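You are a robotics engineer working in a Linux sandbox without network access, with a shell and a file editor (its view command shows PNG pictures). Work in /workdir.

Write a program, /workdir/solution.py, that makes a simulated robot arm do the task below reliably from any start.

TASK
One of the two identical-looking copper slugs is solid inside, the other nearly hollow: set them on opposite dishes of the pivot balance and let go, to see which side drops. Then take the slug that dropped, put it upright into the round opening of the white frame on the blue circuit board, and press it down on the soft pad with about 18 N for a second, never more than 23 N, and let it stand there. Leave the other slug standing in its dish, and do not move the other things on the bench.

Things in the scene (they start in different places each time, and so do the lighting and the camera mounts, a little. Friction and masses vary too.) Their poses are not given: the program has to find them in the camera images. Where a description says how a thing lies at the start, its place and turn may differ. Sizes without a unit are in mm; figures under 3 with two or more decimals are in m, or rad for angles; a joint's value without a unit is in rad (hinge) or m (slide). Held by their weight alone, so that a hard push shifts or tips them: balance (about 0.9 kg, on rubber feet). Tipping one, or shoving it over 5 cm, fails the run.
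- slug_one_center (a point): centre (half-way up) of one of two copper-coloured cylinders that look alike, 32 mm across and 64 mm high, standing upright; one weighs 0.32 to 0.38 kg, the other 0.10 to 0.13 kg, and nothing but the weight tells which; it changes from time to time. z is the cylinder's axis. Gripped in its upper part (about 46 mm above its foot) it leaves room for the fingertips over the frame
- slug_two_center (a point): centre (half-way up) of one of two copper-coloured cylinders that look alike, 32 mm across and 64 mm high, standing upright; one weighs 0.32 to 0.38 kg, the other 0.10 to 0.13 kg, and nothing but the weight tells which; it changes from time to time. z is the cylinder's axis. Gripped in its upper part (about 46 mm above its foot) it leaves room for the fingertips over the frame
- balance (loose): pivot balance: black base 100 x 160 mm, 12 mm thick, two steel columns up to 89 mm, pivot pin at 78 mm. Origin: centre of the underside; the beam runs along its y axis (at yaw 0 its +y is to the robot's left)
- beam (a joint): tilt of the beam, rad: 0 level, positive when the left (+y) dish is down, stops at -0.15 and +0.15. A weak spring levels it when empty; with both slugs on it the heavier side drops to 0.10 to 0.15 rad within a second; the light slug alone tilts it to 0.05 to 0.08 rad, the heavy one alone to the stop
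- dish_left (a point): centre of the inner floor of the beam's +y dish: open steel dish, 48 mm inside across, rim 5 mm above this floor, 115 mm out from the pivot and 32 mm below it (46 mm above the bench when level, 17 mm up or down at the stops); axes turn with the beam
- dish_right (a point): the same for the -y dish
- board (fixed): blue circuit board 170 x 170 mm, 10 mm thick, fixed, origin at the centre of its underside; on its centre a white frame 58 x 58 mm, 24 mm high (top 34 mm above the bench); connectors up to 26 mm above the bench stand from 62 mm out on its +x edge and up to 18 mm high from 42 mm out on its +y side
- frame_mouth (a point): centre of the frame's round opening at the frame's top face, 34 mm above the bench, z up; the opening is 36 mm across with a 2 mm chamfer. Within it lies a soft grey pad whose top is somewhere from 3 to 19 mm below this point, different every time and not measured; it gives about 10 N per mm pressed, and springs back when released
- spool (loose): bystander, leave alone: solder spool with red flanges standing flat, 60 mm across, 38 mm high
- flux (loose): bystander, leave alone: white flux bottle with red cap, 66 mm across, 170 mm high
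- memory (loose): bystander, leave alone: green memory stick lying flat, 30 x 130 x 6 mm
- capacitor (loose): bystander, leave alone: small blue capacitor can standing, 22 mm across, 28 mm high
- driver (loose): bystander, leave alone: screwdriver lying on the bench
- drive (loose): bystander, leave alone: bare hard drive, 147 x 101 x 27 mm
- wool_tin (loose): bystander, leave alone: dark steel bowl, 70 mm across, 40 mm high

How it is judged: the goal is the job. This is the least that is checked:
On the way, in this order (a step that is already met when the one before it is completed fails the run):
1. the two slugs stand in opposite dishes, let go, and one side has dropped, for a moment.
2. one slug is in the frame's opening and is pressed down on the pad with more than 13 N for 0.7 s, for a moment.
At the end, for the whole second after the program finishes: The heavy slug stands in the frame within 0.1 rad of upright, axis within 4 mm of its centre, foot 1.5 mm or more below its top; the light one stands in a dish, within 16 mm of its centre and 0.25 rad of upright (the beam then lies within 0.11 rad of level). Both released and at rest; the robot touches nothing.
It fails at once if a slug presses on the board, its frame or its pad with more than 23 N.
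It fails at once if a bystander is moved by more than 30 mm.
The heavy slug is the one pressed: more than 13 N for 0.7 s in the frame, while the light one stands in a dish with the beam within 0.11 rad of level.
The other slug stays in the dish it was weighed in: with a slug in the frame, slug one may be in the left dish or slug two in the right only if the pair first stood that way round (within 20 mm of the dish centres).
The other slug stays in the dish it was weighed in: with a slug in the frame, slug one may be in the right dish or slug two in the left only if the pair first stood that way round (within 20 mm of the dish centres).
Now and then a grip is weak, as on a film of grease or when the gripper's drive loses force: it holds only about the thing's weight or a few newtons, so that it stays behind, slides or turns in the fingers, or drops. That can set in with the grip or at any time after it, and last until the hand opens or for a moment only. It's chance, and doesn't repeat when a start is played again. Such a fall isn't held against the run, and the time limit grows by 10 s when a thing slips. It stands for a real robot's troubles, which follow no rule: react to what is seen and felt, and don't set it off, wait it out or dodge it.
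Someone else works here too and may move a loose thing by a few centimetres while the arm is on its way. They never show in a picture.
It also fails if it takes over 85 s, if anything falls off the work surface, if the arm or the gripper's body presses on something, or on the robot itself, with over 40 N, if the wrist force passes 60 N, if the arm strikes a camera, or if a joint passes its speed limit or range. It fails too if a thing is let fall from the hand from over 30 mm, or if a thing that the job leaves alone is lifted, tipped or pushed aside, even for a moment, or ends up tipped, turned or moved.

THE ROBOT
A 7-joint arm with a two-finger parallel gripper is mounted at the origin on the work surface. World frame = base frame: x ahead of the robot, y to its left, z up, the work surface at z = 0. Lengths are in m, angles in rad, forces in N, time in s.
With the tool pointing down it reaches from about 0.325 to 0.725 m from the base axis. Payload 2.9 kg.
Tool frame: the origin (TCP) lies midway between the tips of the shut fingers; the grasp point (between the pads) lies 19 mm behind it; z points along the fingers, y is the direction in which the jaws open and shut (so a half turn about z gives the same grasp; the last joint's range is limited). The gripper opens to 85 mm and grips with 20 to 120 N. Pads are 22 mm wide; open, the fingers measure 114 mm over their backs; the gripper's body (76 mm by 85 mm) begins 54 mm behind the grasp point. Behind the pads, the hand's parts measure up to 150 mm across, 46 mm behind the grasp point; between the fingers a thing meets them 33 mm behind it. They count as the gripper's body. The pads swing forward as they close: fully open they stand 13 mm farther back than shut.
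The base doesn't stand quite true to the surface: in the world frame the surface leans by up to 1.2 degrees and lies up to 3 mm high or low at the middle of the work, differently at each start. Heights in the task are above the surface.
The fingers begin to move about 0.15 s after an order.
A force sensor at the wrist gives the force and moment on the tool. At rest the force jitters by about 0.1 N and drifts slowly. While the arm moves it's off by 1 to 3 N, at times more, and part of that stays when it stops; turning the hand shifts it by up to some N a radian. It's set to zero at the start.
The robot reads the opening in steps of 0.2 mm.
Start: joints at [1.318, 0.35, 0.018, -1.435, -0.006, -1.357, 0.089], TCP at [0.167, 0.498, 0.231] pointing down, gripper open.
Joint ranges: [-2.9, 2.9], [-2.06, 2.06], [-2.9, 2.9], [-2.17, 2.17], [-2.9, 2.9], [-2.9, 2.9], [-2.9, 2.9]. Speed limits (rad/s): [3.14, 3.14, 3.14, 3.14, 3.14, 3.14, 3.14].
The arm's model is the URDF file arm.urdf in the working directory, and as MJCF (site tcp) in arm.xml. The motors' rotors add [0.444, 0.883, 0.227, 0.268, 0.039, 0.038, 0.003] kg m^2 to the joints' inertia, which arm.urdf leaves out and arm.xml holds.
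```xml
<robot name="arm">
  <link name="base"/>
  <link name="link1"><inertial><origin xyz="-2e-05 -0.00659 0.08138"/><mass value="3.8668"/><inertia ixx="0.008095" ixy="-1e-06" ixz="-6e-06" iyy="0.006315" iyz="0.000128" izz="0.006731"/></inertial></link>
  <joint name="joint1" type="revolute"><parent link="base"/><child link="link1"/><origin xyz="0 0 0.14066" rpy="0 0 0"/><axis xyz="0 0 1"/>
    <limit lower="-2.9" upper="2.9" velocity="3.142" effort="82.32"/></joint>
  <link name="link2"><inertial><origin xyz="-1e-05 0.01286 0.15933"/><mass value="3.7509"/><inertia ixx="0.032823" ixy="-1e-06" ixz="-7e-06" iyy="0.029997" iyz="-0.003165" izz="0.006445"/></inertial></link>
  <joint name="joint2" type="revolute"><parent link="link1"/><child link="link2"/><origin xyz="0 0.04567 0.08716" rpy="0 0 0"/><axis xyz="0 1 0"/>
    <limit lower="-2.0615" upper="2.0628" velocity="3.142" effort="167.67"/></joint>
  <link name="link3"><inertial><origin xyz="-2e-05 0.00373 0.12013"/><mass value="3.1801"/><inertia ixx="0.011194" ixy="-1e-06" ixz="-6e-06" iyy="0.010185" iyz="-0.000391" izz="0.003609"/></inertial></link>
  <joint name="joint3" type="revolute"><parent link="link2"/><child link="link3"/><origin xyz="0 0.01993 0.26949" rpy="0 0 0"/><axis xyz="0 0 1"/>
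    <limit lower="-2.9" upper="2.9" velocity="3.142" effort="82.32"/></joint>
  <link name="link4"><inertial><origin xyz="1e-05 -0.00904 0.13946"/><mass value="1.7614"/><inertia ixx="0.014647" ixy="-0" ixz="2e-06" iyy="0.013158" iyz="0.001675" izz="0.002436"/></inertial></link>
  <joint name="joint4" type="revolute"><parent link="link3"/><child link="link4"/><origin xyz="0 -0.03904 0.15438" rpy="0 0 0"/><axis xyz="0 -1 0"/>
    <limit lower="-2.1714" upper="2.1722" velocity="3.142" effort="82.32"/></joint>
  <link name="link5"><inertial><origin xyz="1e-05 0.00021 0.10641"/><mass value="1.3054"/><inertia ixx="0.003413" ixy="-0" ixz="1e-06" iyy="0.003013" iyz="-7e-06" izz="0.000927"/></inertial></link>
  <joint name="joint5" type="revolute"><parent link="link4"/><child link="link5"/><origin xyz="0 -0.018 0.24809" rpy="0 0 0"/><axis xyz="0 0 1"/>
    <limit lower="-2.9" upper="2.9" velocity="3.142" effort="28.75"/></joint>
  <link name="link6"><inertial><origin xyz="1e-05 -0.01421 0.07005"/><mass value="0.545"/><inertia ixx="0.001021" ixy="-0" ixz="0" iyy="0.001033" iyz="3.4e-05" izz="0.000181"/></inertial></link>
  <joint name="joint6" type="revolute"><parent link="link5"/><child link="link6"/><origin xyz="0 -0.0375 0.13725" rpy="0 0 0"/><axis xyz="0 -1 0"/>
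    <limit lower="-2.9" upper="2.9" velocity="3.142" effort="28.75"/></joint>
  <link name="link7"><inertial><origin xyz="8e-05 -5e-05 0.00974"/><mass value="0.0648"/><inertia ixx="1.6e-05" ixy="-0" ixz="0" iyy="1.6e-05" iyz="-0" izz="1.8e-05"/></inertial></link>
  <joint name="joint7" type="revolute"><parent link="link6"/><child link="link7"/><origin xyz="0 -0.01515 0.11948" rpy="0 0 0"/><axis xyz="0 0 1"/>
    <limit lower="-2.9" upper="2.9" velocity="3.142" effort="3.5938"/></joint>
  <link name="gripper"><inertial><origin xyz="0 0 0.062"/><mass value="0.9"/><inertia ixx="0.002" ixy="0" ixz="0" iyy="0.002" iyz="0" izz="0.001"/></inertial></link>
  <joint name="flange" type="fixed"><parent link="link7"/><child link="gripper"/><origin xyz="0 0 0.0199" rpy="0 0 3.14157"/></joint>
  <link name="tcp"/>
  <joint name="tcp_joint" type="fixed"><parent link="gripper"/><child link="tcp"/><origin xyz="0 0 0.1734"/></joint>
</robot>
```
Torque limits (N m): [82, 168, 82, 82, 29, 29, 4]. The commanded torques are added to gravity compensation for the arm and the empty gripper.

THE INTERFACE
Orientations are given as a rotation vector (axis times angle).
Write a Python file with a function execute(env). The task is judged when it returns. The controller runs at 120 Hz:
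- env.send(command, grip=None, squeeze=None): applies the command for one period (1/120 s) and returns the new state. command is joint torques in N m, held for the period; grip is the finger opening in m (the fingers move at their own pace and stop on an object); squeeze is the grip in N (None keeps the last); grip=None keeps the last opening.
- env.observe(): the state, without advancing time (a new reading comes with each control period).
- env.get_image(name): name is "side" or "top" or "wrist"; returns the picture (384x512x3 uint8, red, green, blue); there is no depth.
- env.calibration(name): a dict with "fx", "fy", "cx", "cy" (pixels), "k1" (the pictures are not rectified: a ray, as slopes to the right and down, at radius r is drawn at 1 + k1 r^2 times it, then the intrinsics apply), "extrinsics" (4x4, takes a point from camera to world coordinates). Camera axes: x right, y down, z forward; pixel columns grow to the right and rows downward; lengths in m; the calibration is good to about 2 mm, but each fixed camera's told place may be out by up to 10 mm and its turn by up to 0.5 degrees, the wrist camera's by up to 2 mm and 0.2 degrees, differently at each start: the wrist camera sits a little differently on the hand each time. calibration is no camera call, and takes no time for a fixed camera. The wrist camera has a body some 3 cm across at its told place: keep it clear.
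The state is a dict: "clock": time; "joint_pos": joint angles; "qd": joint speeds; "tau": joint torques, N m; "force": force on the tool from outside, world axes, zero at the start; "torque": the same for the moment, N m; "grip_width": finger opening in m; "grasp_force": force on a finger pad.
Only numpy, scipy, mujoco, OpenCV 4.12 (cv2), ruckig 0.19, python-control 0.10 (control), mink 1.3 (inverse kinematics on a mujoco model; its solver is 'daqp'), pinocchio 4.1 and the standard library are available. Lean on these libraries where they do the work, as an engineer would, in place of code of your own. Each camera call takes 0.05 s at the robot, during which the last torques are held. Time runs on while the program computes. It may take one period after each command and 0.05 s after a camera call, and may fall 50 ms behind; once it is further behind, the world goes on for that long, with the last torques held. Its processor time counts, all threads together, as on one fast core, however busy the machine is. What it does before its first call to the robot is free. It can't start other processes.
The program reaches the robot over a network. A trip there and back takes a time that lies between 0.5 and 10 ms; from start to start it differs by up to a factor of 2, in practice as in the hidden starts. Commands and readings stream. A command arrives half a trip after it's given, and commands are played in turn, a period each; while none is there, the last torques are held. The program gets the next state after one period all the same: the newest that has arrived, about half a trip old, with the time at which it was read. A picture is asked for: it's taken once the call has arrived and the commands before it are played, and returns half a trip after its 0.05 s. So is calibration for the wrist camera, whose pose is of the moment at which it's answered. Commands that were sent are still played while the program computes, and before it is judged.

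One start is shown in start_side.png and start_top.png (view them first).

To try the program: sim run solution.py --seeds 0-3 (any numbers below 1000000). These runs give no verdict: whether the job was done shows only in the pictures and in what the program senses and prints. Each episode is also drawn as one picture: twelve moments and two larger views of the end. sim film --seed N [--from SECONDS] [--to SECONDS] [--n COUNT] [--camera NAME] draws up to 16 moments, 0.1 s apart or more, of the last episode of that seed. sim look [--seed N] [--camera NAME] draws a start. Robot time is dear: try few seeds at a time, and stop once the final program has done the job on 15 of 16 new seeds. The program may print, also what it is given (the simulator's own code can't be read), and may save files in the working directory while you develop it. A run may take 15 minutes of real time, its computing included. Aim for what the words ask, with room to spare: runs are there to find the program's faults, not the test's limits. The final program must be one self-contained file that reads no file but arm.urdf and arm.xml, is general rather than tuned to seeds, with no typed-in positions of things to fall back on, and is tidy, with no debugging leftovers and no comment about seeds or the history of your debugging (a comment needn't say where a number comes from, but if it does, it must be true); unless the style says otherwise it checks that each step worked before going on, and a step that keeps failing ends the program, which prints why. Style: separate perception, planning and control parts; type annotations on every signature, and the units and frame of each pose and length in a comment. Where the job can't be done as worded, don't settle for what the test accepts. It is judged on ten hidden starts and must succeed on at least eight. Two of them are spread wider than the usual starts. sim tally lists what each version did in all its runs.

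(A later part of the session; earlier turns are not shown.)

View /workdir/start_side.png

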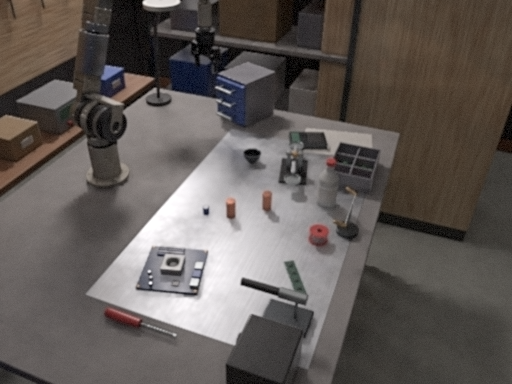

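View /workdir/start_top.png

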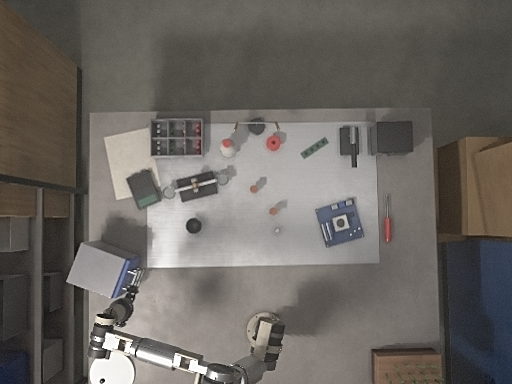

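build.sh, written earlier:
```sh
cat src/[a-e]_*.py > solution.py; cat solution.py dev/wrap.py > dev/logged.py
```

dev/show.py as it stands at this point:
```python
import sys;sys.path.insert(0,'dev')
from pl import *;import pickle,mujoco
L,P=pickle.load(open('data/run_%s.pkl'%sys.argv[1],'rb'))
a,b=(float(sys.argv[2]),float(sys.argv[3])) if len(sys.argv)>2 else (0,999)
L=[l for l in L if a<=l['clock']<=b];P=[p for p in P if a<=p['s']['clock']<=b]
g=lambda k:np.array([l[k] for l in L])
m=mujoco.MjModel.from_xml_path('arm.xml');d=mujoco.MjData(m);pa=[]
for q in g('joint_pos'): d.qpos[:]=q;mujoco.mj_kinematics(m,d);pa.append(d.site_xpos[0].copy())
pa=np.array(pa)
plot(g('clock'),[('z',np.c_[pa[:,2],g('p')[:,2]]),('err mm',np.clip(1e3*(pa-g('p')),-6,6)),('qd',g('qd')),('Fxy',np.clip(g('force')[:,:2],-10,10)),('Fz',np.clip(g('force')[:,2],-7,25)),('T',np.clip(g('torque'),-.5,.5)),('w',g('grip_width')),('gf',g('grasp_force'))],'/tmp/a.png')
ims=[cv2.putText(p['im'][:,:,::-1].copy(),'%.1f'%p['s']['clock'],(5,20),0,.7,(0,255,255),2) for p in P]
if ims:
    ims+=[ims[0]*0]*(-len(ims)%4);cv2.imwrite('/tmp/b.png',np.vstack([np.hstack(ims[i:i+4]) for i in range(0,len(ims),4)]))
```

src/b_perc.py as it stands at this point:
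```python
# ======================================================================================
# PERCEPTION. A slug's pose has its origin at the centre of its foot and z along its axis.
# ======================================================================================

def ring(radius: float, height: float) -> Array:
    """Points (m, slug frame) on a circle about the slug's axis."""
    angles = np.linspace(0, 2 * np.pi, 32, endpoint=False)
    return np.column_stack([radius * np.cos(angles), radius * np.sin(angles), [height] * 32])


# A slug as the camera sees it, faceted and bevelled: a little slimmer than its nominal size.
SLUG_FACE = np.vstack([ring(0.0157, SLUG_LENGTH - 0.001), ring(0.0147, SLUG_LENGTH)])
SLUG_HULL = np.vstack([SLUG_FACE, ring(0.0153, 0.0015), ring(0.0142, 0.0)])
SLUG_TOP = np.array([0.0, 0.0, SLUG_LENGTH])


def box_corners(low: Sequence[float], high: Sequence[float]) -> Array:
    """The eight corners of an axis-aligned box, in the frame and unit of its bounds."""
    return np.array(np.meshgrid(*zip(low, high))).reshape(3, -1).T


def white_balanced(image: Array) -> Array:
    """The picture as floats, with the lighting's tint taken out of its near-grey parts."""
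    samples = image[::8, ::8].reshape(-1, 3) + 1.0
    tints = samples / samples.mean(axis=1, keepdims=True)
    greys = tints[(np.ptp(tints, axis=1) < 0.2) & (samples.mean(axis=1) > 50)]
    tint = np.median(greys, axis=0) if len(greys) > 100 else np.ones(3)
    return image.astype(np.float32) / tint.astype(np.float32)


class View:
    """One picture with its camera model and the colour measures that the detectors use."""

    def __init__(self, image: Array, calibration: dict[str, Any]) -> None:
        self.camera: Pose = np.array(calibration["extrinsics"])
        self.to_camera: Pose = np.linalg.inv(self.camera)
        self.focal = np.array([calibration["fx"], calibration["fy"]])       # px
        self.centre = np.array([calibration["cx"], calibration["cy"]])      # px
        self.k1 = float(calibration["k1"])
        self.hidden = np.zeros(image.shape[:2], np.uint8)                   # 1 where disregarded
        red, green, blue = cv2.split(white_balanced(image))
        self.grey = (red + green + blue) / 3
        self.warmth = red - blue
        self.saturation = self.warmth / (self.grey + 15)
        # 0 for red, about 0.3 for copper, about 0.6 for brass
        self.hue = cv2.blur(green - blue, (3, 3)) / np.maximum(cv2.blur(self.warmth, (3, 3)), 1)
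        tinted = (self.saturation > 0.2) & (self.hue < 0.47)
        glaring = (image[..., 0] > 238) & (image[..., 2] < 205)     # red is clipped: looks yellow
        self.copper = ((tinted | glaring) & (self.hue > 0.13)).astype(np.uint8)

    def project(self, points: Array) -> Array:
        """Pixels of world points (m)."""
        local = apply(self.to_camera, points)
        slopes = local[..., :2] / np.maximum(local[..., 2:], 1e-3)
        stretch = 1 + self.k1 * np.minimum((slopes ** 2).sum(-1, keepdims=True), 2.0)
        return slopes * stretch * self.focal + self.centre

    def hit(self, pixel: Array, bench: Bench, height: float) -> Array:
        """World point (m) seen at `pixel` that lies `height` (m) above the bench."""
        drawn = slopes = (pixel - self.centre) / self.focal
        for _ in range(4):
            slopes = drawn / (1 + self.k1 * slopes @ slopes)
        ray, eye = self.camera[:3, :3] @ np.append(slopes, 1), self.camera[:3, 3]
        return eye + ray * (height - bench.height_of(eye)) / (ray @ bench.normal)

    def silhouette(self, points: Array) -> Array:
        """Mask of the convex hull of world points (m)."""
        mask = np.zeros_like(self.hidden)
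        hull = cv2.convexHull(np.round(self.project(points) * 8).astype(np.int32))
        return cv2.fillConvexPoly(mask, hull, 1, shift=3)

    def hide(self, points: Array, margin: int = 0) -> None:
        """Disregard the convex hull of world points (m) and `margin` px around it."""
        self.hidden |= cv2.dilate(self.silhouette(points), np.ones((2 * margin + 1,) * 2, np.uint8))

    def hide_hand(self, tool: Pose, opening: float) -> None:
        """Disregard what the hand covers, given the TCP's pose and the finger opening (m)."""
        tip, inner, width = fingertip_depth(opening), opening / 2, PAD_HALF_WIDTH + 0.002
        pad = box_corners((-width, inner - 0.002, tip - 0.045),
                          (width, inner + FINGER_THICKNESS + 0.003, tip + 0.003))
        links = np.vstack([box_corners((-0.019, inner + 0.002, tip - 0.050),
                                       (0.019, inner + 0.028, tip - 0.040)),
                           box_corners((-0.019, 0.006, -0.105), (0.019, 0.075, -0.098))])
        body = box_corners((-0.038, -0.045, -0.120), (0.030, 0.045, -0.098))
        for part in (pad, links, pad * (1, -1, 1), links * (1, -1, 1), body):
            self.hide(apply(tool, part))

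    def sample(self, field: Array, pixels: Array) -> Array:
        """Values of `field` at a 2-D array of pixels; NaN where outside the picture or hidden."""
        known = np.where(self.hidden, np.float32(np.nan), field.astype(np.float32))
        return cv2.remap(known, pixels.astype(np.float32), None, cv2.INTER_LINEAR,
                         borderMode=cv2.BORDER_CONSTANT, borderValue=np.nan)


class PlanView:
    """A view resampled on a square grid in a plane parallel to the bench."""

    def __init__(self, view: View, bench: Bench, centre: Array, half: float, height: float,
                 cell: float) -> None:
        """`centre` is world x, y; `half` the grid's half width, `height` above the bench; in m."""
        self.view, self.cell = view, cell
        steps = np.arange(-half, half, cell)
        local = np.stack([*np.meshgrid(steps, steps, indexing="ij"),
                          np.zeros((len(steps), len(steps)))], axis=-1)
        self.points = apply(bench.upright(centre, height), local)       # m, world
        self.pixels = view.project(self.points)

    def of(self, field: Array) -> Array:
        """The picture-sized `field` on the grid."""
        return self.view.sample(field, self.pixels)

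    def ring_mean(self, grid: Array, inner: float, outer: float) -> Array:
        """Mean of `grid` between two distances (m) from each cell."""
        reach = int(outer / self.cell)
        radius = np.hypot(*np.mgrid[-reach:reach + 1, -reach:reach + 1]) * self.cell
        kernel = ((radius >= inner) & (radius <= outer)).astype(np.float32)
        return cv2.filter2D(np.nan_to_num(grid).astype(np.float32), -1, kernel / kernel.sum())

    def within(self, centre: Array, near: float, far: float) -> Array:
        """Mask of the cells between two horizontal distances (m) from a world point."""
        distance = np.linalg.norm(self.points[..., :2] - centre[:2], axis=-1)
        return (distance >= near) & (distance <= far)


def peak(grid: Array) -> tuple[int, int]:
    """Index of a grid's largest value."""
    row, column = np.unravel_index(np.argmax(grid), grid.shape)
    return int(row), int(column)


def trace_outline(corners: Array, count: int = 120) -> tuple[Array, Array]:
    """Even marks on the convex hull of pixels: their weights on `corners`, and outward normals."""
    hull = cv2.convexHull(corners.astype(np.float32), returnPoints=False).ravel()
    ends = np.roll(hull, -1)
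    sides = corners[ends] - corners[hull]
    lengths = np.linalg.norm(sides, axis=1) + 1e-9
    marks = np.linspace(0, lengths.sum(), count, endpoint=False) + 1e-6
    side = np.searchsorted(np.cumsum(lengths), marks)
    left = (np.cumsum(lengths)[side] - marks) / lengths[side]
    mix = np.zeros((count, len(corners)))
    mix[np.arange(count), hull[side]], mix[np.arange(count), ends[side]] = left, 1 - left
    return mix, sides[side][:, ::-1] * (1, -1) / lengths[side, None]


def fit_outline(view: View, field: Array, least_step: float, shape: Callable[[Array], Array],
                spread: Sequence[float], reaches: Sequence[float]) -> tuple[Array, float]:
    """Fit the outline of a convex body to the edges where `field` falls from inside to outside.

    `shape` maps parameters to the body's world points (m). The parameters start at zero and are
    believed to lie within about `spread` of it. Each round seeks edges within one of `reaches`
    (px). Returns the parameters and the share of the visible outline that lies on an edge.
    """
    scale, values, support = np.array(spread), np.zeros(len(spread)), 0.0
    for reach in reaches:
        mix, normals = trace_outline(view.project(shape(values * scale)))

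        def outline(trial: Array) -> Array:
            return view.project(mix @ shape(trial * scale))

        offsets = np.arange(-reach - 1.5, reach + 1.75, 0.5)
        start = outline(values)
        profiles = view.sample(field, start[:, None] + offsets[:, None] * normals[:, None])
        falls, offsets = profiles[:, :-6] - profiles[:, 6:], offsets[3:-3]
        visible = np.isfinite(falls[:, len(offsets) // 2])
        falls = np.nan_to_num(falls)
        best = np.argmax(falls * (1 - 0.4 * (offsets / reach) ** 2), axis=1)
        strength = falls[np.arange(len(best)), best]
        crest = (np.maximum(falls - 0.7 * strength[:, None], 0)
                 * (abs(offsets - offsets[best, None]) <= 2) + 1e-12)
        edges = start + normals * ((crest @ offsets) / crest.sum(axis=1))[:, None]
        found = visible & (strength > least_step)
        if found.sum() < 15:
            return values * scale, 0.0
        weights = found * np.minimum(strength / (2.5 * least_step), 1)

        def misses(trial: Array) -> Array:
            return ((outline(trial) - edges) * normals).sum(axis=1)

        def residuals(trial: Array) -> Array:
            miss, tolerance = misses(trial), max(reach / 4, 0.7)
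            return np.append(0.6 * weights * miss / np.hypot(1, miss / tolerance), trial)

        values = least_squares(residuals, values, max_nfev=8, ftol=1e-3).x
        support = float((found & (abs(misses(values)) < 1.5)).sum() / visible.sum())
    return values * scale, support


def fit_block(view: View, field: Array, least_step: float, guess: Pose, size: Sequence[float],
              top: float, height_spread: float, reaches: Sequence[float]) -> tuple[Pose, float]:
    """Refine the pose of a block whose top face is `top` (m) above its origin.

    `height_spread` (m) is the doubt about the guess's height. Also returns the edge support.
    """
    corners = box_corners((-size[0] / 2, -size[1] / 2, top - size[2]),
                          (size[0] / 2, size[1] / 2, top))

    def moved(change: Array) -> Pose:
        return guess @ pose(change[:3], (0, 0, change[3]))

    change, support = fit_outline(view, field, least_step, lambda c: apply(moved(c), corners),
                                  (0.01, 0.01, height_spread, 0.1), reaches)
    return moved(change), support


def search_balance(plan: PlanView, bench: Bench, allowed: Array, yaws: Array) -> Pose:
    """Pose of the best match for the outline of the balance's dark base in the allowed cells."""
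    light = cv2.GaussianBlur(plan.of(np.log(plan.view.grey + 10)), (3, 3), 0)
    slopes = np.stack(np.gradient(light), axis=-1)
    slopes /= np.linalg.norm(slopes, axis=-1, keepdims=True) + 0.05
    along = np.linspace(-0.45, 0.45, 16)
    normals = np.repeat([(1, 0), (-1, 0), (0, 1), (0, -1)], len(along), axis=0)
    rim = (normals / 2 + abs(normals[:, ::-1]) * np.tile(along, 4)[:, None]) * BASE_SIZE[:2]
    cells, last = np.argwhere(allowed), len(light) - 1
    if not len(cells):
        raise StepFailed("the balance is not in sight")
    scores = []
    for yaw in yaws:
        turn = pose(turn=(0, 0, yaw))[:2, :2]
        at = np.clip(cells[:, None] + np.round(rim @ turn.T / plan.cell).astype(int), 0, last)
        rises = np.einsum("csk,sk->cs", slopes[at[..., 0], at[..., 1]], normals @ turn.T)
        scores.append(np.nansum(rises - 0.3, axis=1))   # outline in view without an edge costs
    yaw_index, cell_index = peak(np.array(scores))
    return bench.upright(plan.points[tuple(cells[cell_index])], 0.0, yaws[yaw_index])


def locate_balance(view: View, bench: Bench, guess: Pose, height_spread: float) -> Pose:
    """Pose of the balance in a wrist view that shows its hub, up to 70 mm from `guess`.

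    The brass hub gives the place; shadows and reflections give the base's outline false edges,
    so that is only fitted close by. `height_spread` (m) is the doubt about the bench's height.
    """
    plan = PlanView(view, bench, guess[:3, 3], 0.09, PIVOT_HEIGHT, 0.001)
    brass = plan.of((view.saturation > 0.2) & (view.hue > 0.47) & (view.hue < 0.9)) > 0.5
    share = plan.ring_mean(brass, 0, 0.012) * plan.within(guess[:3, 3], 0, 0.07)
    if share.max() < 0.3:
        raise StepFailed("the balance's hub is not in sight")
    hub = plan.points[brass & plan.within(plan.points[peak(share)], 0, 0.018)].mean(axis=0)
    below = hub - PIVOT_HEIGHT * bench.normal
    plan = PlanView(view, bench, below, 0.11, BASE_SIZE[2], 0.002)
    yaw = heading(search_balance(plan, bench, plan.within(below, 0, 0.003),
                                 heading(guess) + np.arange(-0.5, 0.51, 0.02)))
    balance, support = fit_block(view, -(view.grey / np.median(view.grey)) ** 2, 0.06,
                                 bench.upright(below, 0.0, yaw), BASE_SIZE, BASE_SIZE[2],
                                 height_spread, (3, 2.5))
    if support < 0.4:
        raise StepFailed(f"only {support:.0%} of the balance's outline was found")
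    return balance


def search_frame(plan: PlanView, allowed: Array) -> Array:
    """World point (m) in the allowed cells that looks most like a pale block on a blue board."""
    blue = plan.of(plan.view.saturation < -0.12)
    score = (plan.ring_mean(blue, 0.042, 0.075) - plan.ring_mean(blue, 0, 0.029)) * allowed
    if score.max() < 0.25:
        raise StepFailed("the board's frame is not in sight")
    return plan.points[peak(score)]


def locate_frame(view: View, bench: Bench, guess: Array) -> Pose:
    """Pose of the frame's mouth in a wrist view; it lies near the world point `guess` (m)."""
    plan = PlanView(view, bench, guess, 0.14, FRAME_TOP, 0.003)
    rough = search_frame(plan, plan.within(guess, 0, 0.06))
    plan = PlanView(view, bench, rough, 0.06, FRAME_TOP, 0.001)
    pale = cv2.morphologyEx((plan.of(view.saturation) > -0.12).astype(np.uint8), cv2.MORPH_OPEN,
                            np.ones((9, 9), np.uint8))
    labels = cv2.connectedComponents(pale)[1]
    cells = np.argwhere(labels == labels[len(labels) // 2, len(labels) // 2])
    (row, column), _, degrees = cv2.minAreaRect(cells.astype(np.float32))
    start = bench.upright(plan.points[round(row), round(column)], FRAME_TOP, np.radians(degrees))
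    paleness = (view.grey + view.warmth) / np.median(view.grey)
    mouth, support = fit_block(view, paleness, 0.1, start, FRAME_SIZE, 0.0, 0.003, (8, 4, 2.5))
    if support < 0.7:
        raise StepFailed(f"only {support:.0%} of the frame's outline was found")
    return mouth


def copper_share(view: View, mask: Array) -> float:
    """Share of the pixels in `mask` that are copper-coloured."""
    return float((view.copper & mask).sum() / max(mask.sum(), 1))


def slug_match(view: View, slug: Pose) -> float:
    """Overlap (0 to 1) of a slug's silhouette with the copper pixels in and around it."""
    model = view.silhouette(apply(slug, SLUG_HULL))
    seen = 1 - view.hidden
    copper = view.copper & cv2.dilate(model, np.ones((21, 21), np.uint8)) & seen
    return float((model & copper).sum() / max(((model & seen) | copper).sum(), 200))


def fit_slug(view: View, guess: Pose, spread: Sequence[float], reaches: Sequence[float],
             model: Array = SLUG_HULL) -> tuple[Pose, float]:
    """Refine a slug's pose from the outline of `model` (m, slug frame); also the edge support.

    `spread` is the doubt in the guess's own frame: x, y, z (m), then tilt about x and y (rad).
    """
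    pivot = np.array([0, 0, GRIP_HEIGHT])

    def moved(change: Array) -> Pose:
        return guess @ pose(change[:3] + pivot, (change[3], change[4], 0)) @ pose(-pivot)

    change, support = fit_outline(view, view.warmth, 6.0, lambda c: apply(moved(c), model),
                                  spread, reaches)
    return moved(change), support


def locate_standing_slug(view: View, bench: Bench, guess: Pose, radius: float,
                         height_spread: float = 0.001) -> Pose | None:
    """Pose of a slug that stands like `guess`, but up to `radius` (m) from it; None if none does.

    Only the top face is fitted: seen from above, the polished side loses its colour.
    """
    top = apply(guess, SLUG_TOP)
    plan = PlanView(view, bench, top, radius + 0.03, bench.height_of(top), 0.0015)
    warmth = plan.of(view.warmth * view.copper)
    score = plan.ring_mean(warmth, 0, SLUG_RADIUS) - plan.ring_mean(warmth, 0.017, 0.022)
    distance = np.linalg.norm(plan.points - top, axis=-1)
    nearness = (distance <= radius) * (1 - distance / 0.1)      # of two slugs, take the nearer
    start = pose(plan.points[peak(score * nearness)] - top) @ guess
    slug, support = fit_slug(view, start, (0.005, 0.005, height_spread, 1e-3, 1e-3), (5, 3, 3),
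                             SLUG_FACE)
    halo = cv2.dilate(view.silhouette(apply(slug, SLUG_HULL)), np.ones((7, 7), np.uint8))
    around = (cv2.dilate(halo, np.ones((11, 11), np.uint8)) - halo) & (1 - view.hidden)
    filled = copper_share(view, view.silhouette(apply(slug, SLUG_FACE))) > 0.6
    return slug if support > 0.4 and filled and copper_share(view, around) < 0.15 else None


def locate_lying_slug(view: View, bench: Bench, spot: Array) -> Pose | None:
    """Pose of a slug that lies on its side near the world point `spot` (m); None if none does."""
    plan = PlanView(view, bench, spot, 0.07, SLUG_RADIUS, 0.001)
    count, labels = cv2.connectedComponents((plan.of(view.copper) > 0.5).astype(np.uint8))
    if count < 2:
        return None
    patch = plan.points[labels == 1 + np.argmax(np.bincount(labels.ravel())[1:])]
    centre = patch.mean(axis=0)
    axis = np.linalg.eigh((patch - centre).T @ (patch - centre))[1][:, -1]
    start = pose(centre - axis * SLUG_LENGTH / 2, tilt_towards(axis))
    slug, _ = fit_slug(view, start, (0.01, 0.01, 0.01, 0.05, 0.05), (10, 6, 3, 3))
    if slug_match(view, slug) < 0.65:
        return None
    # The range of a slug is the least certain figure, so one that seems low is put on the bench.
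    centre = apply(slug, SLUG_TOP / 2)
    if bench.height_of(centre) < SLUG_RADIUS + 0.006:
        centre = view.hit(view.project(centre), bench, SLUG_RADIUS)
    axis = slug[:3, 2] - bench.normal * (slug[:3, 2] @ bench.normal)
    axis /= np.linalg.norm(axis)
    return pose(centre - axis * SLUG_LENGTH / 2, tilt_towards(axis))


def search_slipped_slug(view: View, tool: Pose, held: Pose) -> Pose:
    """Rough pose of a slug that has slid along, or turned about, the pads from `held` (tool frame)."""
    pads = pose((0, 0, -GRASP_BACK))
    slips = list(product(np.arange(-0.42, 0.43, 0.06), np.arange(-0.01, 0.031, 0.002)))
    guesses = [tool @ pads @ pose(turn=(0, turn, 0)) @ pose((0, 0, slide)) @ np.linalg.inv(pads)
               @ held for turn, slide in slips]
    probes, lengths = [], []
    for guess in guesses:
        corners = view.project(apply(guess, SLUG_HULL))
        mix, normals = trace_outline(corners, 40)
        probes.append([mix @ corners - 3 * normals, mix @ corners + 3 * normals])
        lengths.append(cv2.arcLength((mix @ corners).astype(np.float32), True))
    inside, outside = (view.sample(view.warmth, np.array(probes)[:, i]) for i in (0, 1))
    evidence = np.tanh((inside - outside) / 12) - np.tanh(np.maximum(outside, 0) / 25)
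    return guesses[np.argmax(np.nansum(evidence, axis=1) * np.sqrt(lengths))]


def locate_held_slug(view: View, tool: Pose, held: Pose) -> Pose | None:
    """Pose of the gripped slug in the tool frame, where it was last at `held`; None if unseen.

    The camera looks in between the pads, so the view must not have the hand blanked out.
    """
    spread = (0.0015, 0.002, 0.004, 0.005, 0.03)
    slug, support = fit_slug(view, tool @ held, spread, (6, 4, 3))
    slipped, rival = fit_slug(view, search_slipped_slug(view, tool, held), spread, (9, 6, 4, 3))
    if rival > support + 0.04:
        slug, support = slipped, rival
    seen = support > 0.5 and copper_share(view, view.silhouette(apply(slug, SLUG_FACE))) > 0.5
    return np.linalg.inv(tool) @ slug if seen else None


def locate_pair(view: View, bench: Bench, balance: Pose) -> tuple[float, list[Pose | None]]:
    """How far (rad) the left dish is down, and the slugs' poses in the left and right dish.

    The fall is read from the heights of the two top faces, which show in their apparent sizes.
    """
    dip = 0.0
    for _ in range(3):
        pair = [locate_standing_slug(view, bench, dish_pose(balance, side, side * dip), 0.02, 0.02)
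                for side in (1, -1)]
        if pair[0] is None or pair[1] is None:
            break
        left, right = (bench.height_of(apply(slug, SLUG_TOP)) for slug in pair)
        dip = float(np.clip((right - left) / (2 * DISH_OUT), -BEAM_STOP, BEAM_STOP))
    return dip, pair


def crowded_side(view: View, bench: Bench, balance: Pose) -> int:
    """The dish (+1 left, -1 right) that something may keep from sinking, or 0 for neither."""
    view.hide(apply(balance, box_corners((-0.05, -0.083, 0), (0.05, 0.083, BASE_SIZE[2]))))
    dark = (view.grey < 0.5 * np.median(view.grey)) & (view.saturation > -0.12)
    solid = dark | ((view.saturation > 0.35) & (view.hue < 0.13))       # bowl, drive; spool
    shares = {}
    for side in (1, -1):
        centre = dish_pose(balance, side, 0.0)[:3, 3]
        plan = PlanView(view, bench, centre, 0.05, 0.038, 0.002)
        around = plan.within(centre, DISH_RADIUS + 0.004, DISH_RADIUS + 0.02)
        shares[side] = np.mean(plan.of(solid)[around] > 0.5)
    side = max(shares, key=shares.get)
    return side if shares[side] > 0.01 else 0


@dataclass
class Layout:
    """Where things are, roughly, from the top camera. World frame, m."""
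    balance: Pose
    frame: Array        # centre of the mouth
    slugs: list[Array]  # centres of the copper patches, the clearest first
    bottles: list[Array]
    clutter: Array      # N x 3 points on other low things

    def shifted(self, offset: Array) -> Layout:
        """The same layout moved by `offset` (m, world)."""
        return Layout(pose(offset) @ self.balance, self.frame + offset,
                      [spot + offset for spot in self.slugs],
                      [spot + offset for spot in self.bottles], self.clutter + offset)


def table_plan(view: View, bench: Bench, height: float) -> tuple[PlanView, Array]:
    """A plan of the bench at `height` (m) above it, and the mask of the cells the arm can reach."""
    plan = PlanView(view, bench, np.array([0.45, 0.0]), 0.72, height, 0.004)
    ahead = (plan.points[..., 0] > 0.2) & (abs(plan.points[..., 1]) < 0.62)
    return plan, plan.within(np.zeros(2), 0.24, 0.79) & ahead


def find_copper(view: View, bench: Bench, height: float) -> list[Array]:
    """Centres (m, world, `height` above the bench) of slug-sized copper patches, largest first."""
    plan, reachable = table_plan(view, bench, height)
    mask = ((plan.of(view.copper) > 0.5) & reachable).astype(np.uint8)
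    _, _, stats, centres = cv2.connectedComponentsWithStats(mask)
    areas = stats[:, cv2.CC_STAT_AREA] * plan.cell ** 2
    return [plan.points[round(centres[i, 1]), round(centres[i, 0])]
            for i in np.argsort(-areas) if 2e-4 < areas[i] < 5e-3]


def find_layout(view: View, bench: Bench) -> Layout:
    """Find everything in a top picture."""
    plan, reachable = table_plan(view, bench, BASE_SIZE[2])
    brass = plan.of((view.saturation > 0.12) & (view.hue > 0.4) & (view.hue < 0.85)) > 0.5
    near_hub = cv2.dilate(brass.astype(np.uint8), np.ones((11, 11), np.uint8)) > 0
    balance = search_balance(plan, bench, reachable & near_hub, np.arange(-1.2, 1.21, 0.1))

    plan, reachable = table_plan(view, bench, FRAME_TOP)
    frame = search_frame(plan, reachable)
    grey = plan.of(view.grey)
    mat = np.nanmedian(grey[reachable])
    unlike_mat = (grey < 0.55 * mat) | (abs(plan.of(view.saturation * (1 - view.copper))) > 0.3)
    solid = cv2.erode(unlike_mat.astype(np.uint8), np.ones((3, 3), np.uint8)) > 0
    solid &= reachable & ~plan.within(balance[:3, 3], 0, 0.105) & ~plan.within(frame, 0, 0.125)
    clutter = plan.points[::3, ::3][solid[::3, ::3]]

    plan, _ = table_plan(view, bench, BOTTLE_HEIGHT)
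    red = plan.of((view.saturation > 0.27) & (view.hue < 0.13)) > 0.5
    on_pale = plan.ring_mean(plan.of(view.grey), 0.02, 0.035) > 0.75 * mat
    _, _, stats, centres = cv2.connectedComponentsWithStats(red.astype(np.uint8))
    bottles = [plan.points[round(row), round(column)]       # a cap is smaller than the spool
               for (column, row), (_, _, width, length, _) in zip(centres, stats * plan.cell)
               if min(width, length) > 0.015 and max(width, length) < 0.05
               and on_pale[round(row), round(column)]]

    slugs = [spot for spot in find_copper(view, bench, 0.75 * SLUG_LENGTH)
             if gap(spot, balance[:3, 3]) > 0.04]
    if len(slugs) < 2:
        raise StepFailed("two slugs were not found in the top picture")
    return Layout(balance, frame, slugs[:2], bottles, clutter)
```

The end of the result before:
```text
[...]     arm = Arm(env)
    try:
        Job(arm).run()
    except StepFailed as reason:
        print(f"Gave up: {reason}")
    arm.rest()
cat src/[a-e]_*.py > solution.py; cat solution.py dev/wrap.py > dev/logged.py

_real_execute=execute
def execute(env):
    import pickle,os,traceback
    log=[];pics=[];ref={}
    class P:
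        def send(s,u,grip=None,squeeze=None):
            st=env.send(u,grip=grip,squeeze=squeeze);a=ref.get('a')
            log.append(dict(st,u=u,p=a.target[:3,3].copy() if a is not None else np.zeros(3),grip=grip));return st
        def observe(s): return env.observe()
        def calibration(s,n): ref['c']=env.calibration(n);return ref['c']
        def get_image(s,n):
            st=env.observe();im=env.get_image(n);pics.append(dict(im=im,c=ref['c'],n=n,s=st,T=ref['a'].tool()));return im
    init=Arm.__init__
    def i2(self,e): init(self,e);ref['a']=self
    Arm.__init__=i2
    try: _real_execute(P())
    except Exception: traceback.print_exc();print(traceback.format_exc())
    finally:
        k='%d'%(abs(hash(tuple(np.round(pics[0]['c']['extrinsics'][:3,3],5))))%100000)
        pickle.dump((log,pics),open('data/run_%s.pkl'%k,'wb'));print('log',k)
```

```bash
cd /workdir && ls data/*.pkl && cat dev/t11.py && python - <<'E'
import pickle,glob,numpy as np
np.set_printoptions(precision=3,suppress=True)
f=sorted(glob.glob('data/run_*.pkl'))[0]
log,pics=pickle.load(open(f,'rb'))
for p in pics[:3]:
    if p['n']=='wrist':
        print(np.linalg.inv(p['T'])@np.array(p['c']['extrinsics']),{k:v for k,v in p['c'].items() if k!='extrinsics'})
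E
sim tally
```

```text
data/p0_0.pkl
data/p1.pkl
data/run_10398.pkl
data/run_27257.pkl
data/run_53329.pkl
data/run_59071.pkl
data/run_72306.pkl
data/run_7661.pkl
data/run_93830.pkl
data/run_95109.pkl
data/run_96613.pkl
data/run_9985.pkl
import pickle,glob,sys
src=open('solution.py').read().replace("    if support < 0.4:\n","    global DBG;DBG=(share.max(),support,(balance[:3,3]-below)*1e3)\n    if support < 0.4:\n")
exec(src)
np.set_printoptions(precision=2,suppress=True,linewidth=200)
for f in sorted(glob.glob('data/run_*.pkl')):
    L,P=pickle.load(open(f,'rb'));m=Servo(mujoco.MjModel.from_xml_path('arm.xml'))
    A=np.transpose([m.gravity_torque(L[20]['joint_pos'],a) for a in np.eye(3)]);g=np.linalg.lstsq(A,np.mean([l['tau'] for l in L[6:24]],0),rcond=None)[0]
    B=Bench(-g/np.linalg.norm(g),np.array([.52,0,0.]));lay=find_layout(View(P[0]['im'],P[0]['c']),B);b=lay.balance;print(f)
    for i,p in enumerate(P[1:]):
        if p['n']!='wrist':continue
        T=p['T'];l=(np.linalg.inv(b)@T)[:3,3]
        if i and not(l[2]>.22 and abs(l[1])<.03 and abs(l[0])<.07): continue
        v=View(p['im'],p['c']);v.hide_hand(T,p['s']['grip_width']);b=locate_balance(v,B,b,.003 if i==0 else .0005);print('  bal',np.round(DBG[:2],2),DBG[2],b[:3,3]*1e3)
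        if i==0: B.anchor=b[:3,3]
    near=[p for p in P if p['n']=='wrist' and gap(p['T'][:3,3],lay.frame)<.09 and p['s']['clock']>30]
    held=[p for p in near if .027<p['s']['grip_width']<.035];free=[p for p in near if p['s']['grip_width']>.05 and p['s']['clock']>held[-1]['s']['clock']]
    p=free[0];v=View(p['im'],p['c']);v.hide_hand(p['T'],.058);mo=locate_frame(v,B,lay.frame)
    rel=[l for l in L if held[-1]['s']['clock']<l['clock']<p['s']['clock'] and l['grip']==0][-1];T=Kinematics().tool(rel['joint_pos'])
    s=locate_standing_slug(v,B,B.upright((T@USUAL_HOLD)[:3,3],B.height_of((T@USUAL_HOLD)[:3,3])),.02,.0005)
    o=[]
    for p in held[-2:]:
        h=USUAL_HOLD
        for k in range(3):
            h=locate_held_slug(View(p['im'],p['c']),p['T'],h)
            if k!=1:o.append(np.r_[h[[0,1,2],3]*1e3,h[0,2]])
    tr=np.linalg.inv(T)@s;print('  truth',np.r_[tr[:2,3]*1e3,tr[0,2]],*o,'frame h %.1f'%(B.height_of(mo[:3,3])*1e3))
[[-0.    -0.964 -0.265  0.066]
 [ 1.    -0.     0.    -0.01 ]
 [-0.    -0.265  0.964 -0.143]
 [ 0.     0.     0.     1.   ]] {'fx': 340.7094508846841, 'fy': 340.7094508846841, 'cx': 256.61576339901336, 'cy': 190.85626959314956, 'k1': 0.01007917446847332}
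[[-0.    -0.964 -0.265  0.066]
 [ 1.    -0.     0.    -0.01 ]
 [-0.    -0.265  0.964 -0.143]
 [ 0.     0.     0.     1.   ]] {'fx': 340.7094508846841, 'fy': 340.7094508846841, 'cx': 256.61576339901336, 'cy': 190.85626959314956, 'k1': 0.01007917446847332}
version 1, dev/p0.py: 1 runs, on seeds 1; peak wrist force 2 N, highest fall 0 mm, largest shift of a thing to be left alone 0 mm
version 2, dev/p1.py: 1 runs, on seeds 1; peak wrist force 4 N, highest fall 0 mm, largest shift of a thing to be left alone 0 mm
version 3, dev/logged.py: 1 runs, on seeds 1; peak wrist force 15 N, highest fall 2 mm, largest shift of a thing to be left alone 501 mm
version 4, dev/logged.py: 4 runs, on seeds 2-5; peak wrist force 16 N, highest fall 2 mm, largest shift of a thing to be left alone 498 mm
version 5, dev/topple.py: 2 runs, on seeds 3,6; peak wrist force 15 N, highest fall 2 mm, largest shift of a thing to be left alone 436 mm
version 6, dev/logged.py: 4 runs, on seeds 208-209,219,234; peak wrist force 16 N, highest fall 4 mm, largest shift of a thing to be left alone 455 mm
The program as it stands hasn't run.
```

```bash
cd /workdir && sed -n 155,175p src/b_perc.py && cat > dev/t12.py <<'E'
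import pickle,glob,sys
exec(open('solution.py').read())
np.set_printoptions(precision=2,suppress=True,linewidth=200)
tiles=[]
for f in sorted(glob.glob('data/run_*.pkl')):
    L,P=pickle.load(open(f,'rb'));m=Servo(mujoco.MjModel.from_xml_path('arm.xml'))
    A=np.transpose([m.gravity_torque(L[20]['joint_pos'],a) for a in np.eye(3)]);g=np.linalg.lstsq(A,np.mean([l['tau'] for l in L[6:24]],0),rcond=None)[0]
    B=Bench(-g/np.linalg.norm(g),np.array([.52,0,0.]));lay=find_layout(View(P[0]['im'],P[0]['c']),B);b=lay.balance;print(f)
    for i,p in enumerate(P[1:]):
        if p['n']!='wrist':continue
        T=p['T'];l=(np.linalg.inv(b)@T)[:3,3]
        if i and not(l[2]>.22 and abs(l[1])<.03 and abs(l[0])<.07): continue
        v=View(p['im'],p['c']);v.hide_hand(T,p['s']['grip_width']);b=locate_balance(v,B,b,.003 if i==0 else .0005)
        if i==0: B.anchor=b[:3,3]
    for p in P[1:]:
        if p['n']!='wrist':continue
        T=p['T'];l=(np.linalg.inv(b)@T)[:3,3]
        if abs(l[0])<.02 and .09<abs(l[1])<.14 and .027<p['s']['grip_width']<.035 and l[2]>.08 and p['s']['clock']<28:
            v=View(p['im'],p['c']);v.hide_hand(T,p['s']['grip_width']);v.hide(apply(T@USUAL_HOLD,SLUG_HULL),4)
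            o=[]
            for d in [(0,0)]+[(.015*np.cos(a),.015*np.sin(a)) for a in np.arange(8)*np.pi/4]:
                g=b@pose((*d,0));r,s=fit_block(v,-(v.grey/np.median(v.grey))**2,.06,g,BASE_SIZE,BASE_SIZE[2],.0005,(3,2.5));o.append(s)
            print('  %.1f'%p['s']['clock'],np.array(o));tiles.append(p['im'])
t=tiles[:12];cv2.imwrite('/tmp/b.png',np.vstack([np.hstack(t[i:i+4]) for i in (0,4,8)])[...,::-1])
E
python dev/t12.py
```

View /tmp/b.png

```text
        mix, normals = trace_outline(view.project(shape(values * scale)))

        def outline(trial: Array) -> Array:
            return view.project(mix @ shape(trial * scale))

        offsets = np.arange(-reach - 1.5, reach + 1.75, 0.5)
        start = outline(values)
        profiles = view.sample(field, start[:, None] + offsets[:, None] * normals[:, None])
        falls, offsets = profiles[:, :-6] - profiles[:, 6:], offsets[3:-3]
        visible = np.isfinite(falls[:, len(offsets) // 2])
        falls = np.nan_to_num(falls)
        best = np.argmax(falls * (1 - 0.4 * (offsets / reach) ** 2), axis=1)
        strength = falls[np.arange(len(best)), best]
        crest = (np.maximum(falls - 0.7 * strength[:, None], 0)
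                 * (abs(offsets - offsets[best, None]) <= 2) + 1e-12)
        edges = start + normals * ((crest @ offsets) / crest.sum(axis=1))[:, None]
        found = visible & (strength > least_step)
        if found.sum() < 15:
            return values * scale, 0.0
        weights = found * np.minimum(strength / (2.5 * least_step), 1)

data/run_10398.pkl
  10.8 [0.56 0.48 0.3  0.57 0.51 0.31 0.4  0.33 0.12]
  24.2 [0.86 0.39 0.19 0.57 0.34 0.25 0.53 0.67 0.39]
data/run_27257.pkl
  10.8 [0.87 0.41 0.37 0.58 0.52 0.54 0.28 0.56 0.33]
  22.0 [0.53 0.31 0.26 0.44 0.26 0.38 0.42 0.57 0.42]
data/run_53329.pkl
  10.2 [0.95 0.51 0.53 0.83 0.46 0.48 0.24 0.64 0.38]
  22.2 [0.96 0.51 0.32 0.64 0.38 0.59 0.48 0.84 0.35]
data/run_59071.pkl
data/run_72306.pkl
  10.8 [0.97 0.56 0.54 0.89 0.6  0.53 0.43 0.67 0.34]
  12.1 [0.9  0.47 0.6  0.9  0.52 0.5  0.35 0.73 0.42]
  23.3 [0.61 0.41 0.38 0.33 0.36 0.49 0.5  0.52 0.55]
  24.4 [0.61 0.56 0.29 0.31 0.35 0.57 0.38 0.55 0.53]
data/run_7661.pkl
  10.5 [0.95 0.62 0.59 0.86 0.54 0.61 0.36 0.64 0.36]
  21.7 [0.95 0.5  0.31 0.65 0.37 0.45 0.48 0.82 0.47]
data/run_93830.pkl
  10.4 [0.95 0.44 0.47 0.87 0.31 0.38 0.29 0.64 0.29]
  12.0 [0.88 0.47 0.43 0.81 0.41 0.56 0.22 0.6  0.  ]
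  23.9 [0.95 0.35 0.   0.67 0.36 0.48 0.61 0.83 0.3 ]
data/run_95109.pkl
data/run_96613.pkl
  10.2 [0.94 0.51 0.49 0.88 0.58 0.39 0.44 0.72 0.32]
  11.4 [0.95 0.51 0.49 0.92 0.39 0.57 0.36 0.71 0.35]
  28.0 [0.91 0.4  0.18 0.66 0.34 0.38 0.5  0.9  0.34]
data/run_9985.pkl
  10.1 [0.98 0.53 0.46 0.85 0.55 0.63 0.47 0.7  0.31]
  22.1 [0.93 0.44 0.18 0.64 0.36 0.54 0.46 0.89 0.26]
```

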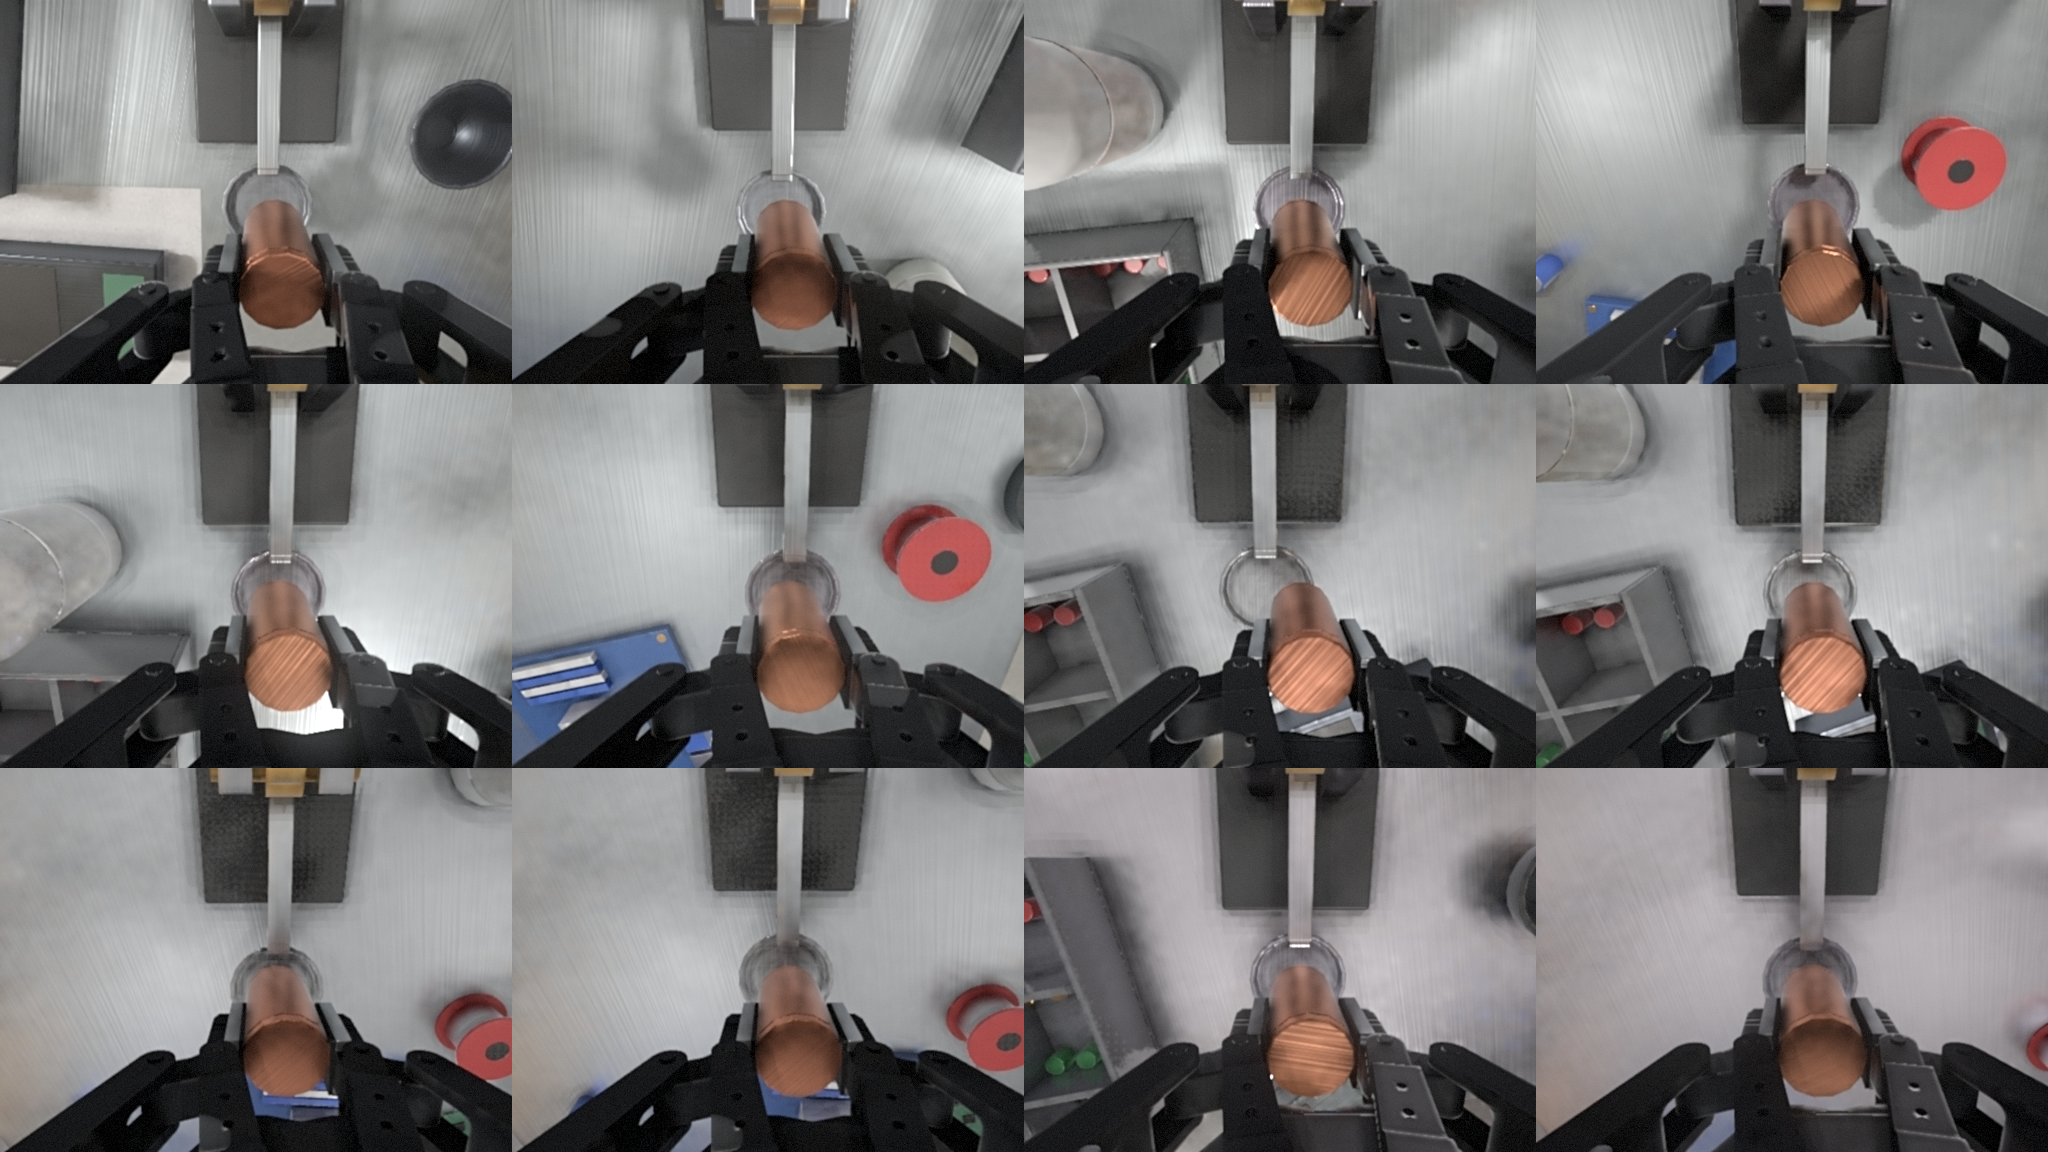

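```bash
cd /workdir && python - <<'E'
import re
s=open('src/b_perc.py').read()
s=s.replace('''def search_frame(plan''','''def balance_seems_moved(view: View, bench: Bench, balance: Pose) -> bool:
    """Whether a wrist view of part of the base shows it clearly away from the pose `balance`."""
    plan = PlanView(view, bench, balance[:3, 3], 0.15, BASE_SIZE[2], 0.002)
    rough = search_balance(plan, bench, plan.within(balance[:3, 3], 0, 0.045),
                           heading(balance) + np.arange(-0.3, 0.31, 0.05))
    return max(gap(dish_pose(rough, side, 0.0)[:3, 3], dish_pose(balance, side, 0.0)[:3, 3])
               for side in (1, -1)) > 0.01


def search_frame(plan''',1)
open('src/b_perc.py','w').write(s)
t=open('dev/t12.py').read()
t=t.replace("r,s=fit_block(v,-(v.grey/np.median(v.grey))**2,.06,g,BASE_SIZE,BASE_SIZE[2],.0005,(3,2.5));o.append(s)","t0=time.process_time();o.append(int(balance_seems_moved(v,B,g)));dt=time.process_time()-t0").replace("import pickle,","import time,pickle,").replace("np.array(o))","np.array(o),'%.3f'%dt)")
open('dev/t12.py','w').write(t)
E
sh build.sh; python dev/t12.py
```

```text
data/run_10398.pkl
  10.8 [0 1 1 1 1 1 1 1 1] 0.123
  24.2 [0 1 1 1 1 1 1 1 1] 0.119
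data/run_27257.pkl
  10.8 [0 1 1 1 1 1 1 1 1] 0.129
  22.0 [0 1 1 1 1 1 1 1 1] 0.128
data/run_53329.pkl
  10.2 [0 1 1 1 1 1 1 1 1] 0.126
  22.2 [0 1 1 1 1 1 1 1 1] 0.130
data/run_59071.pkl
data/run_72306.pkl
  10.8 [0 1 1 1 1 1 1 1 1] 0.127
  12.1 [0 1 1 1 1 1 1 1 1] 0.126
  23.3 [0 1 1 1 1 1 1 1 1] 0.128
  24.4 [0 1 1 1 1 1 1 1 1] 0.128
data/run_7661.pkl
  10.5 [0 1 1 1 1 1 1 1 1] 0.117
  21.7 [0 1 1 1 1 1 1 1 1] 0.113
data/run_93830.pkl
  10.4 [0 1 1 1 1 1 1 1 1] 0.123
  12.0 [0 1 1 1 1 1 1 1 1] 0.142
  23.9 [0 1 1 1 1 1 1 1 1] 0.121
data/run_95109.pkl
data/run_96613.pkl
  10.2 [0 1 1 1 1 1 1 1 1] 0.147
  11.4 [0 1 1 1 1 1 1 1 1] 0.113
  28.0 [0 1 1 1 1 1 1 1 1] 0.143
data/run_9985.pkl
  10.1 [0 1 1 1 1 1 1 1 1] 0.151
  22.1 [0 1 1 1 1 1 1 1 1] 0.134
```

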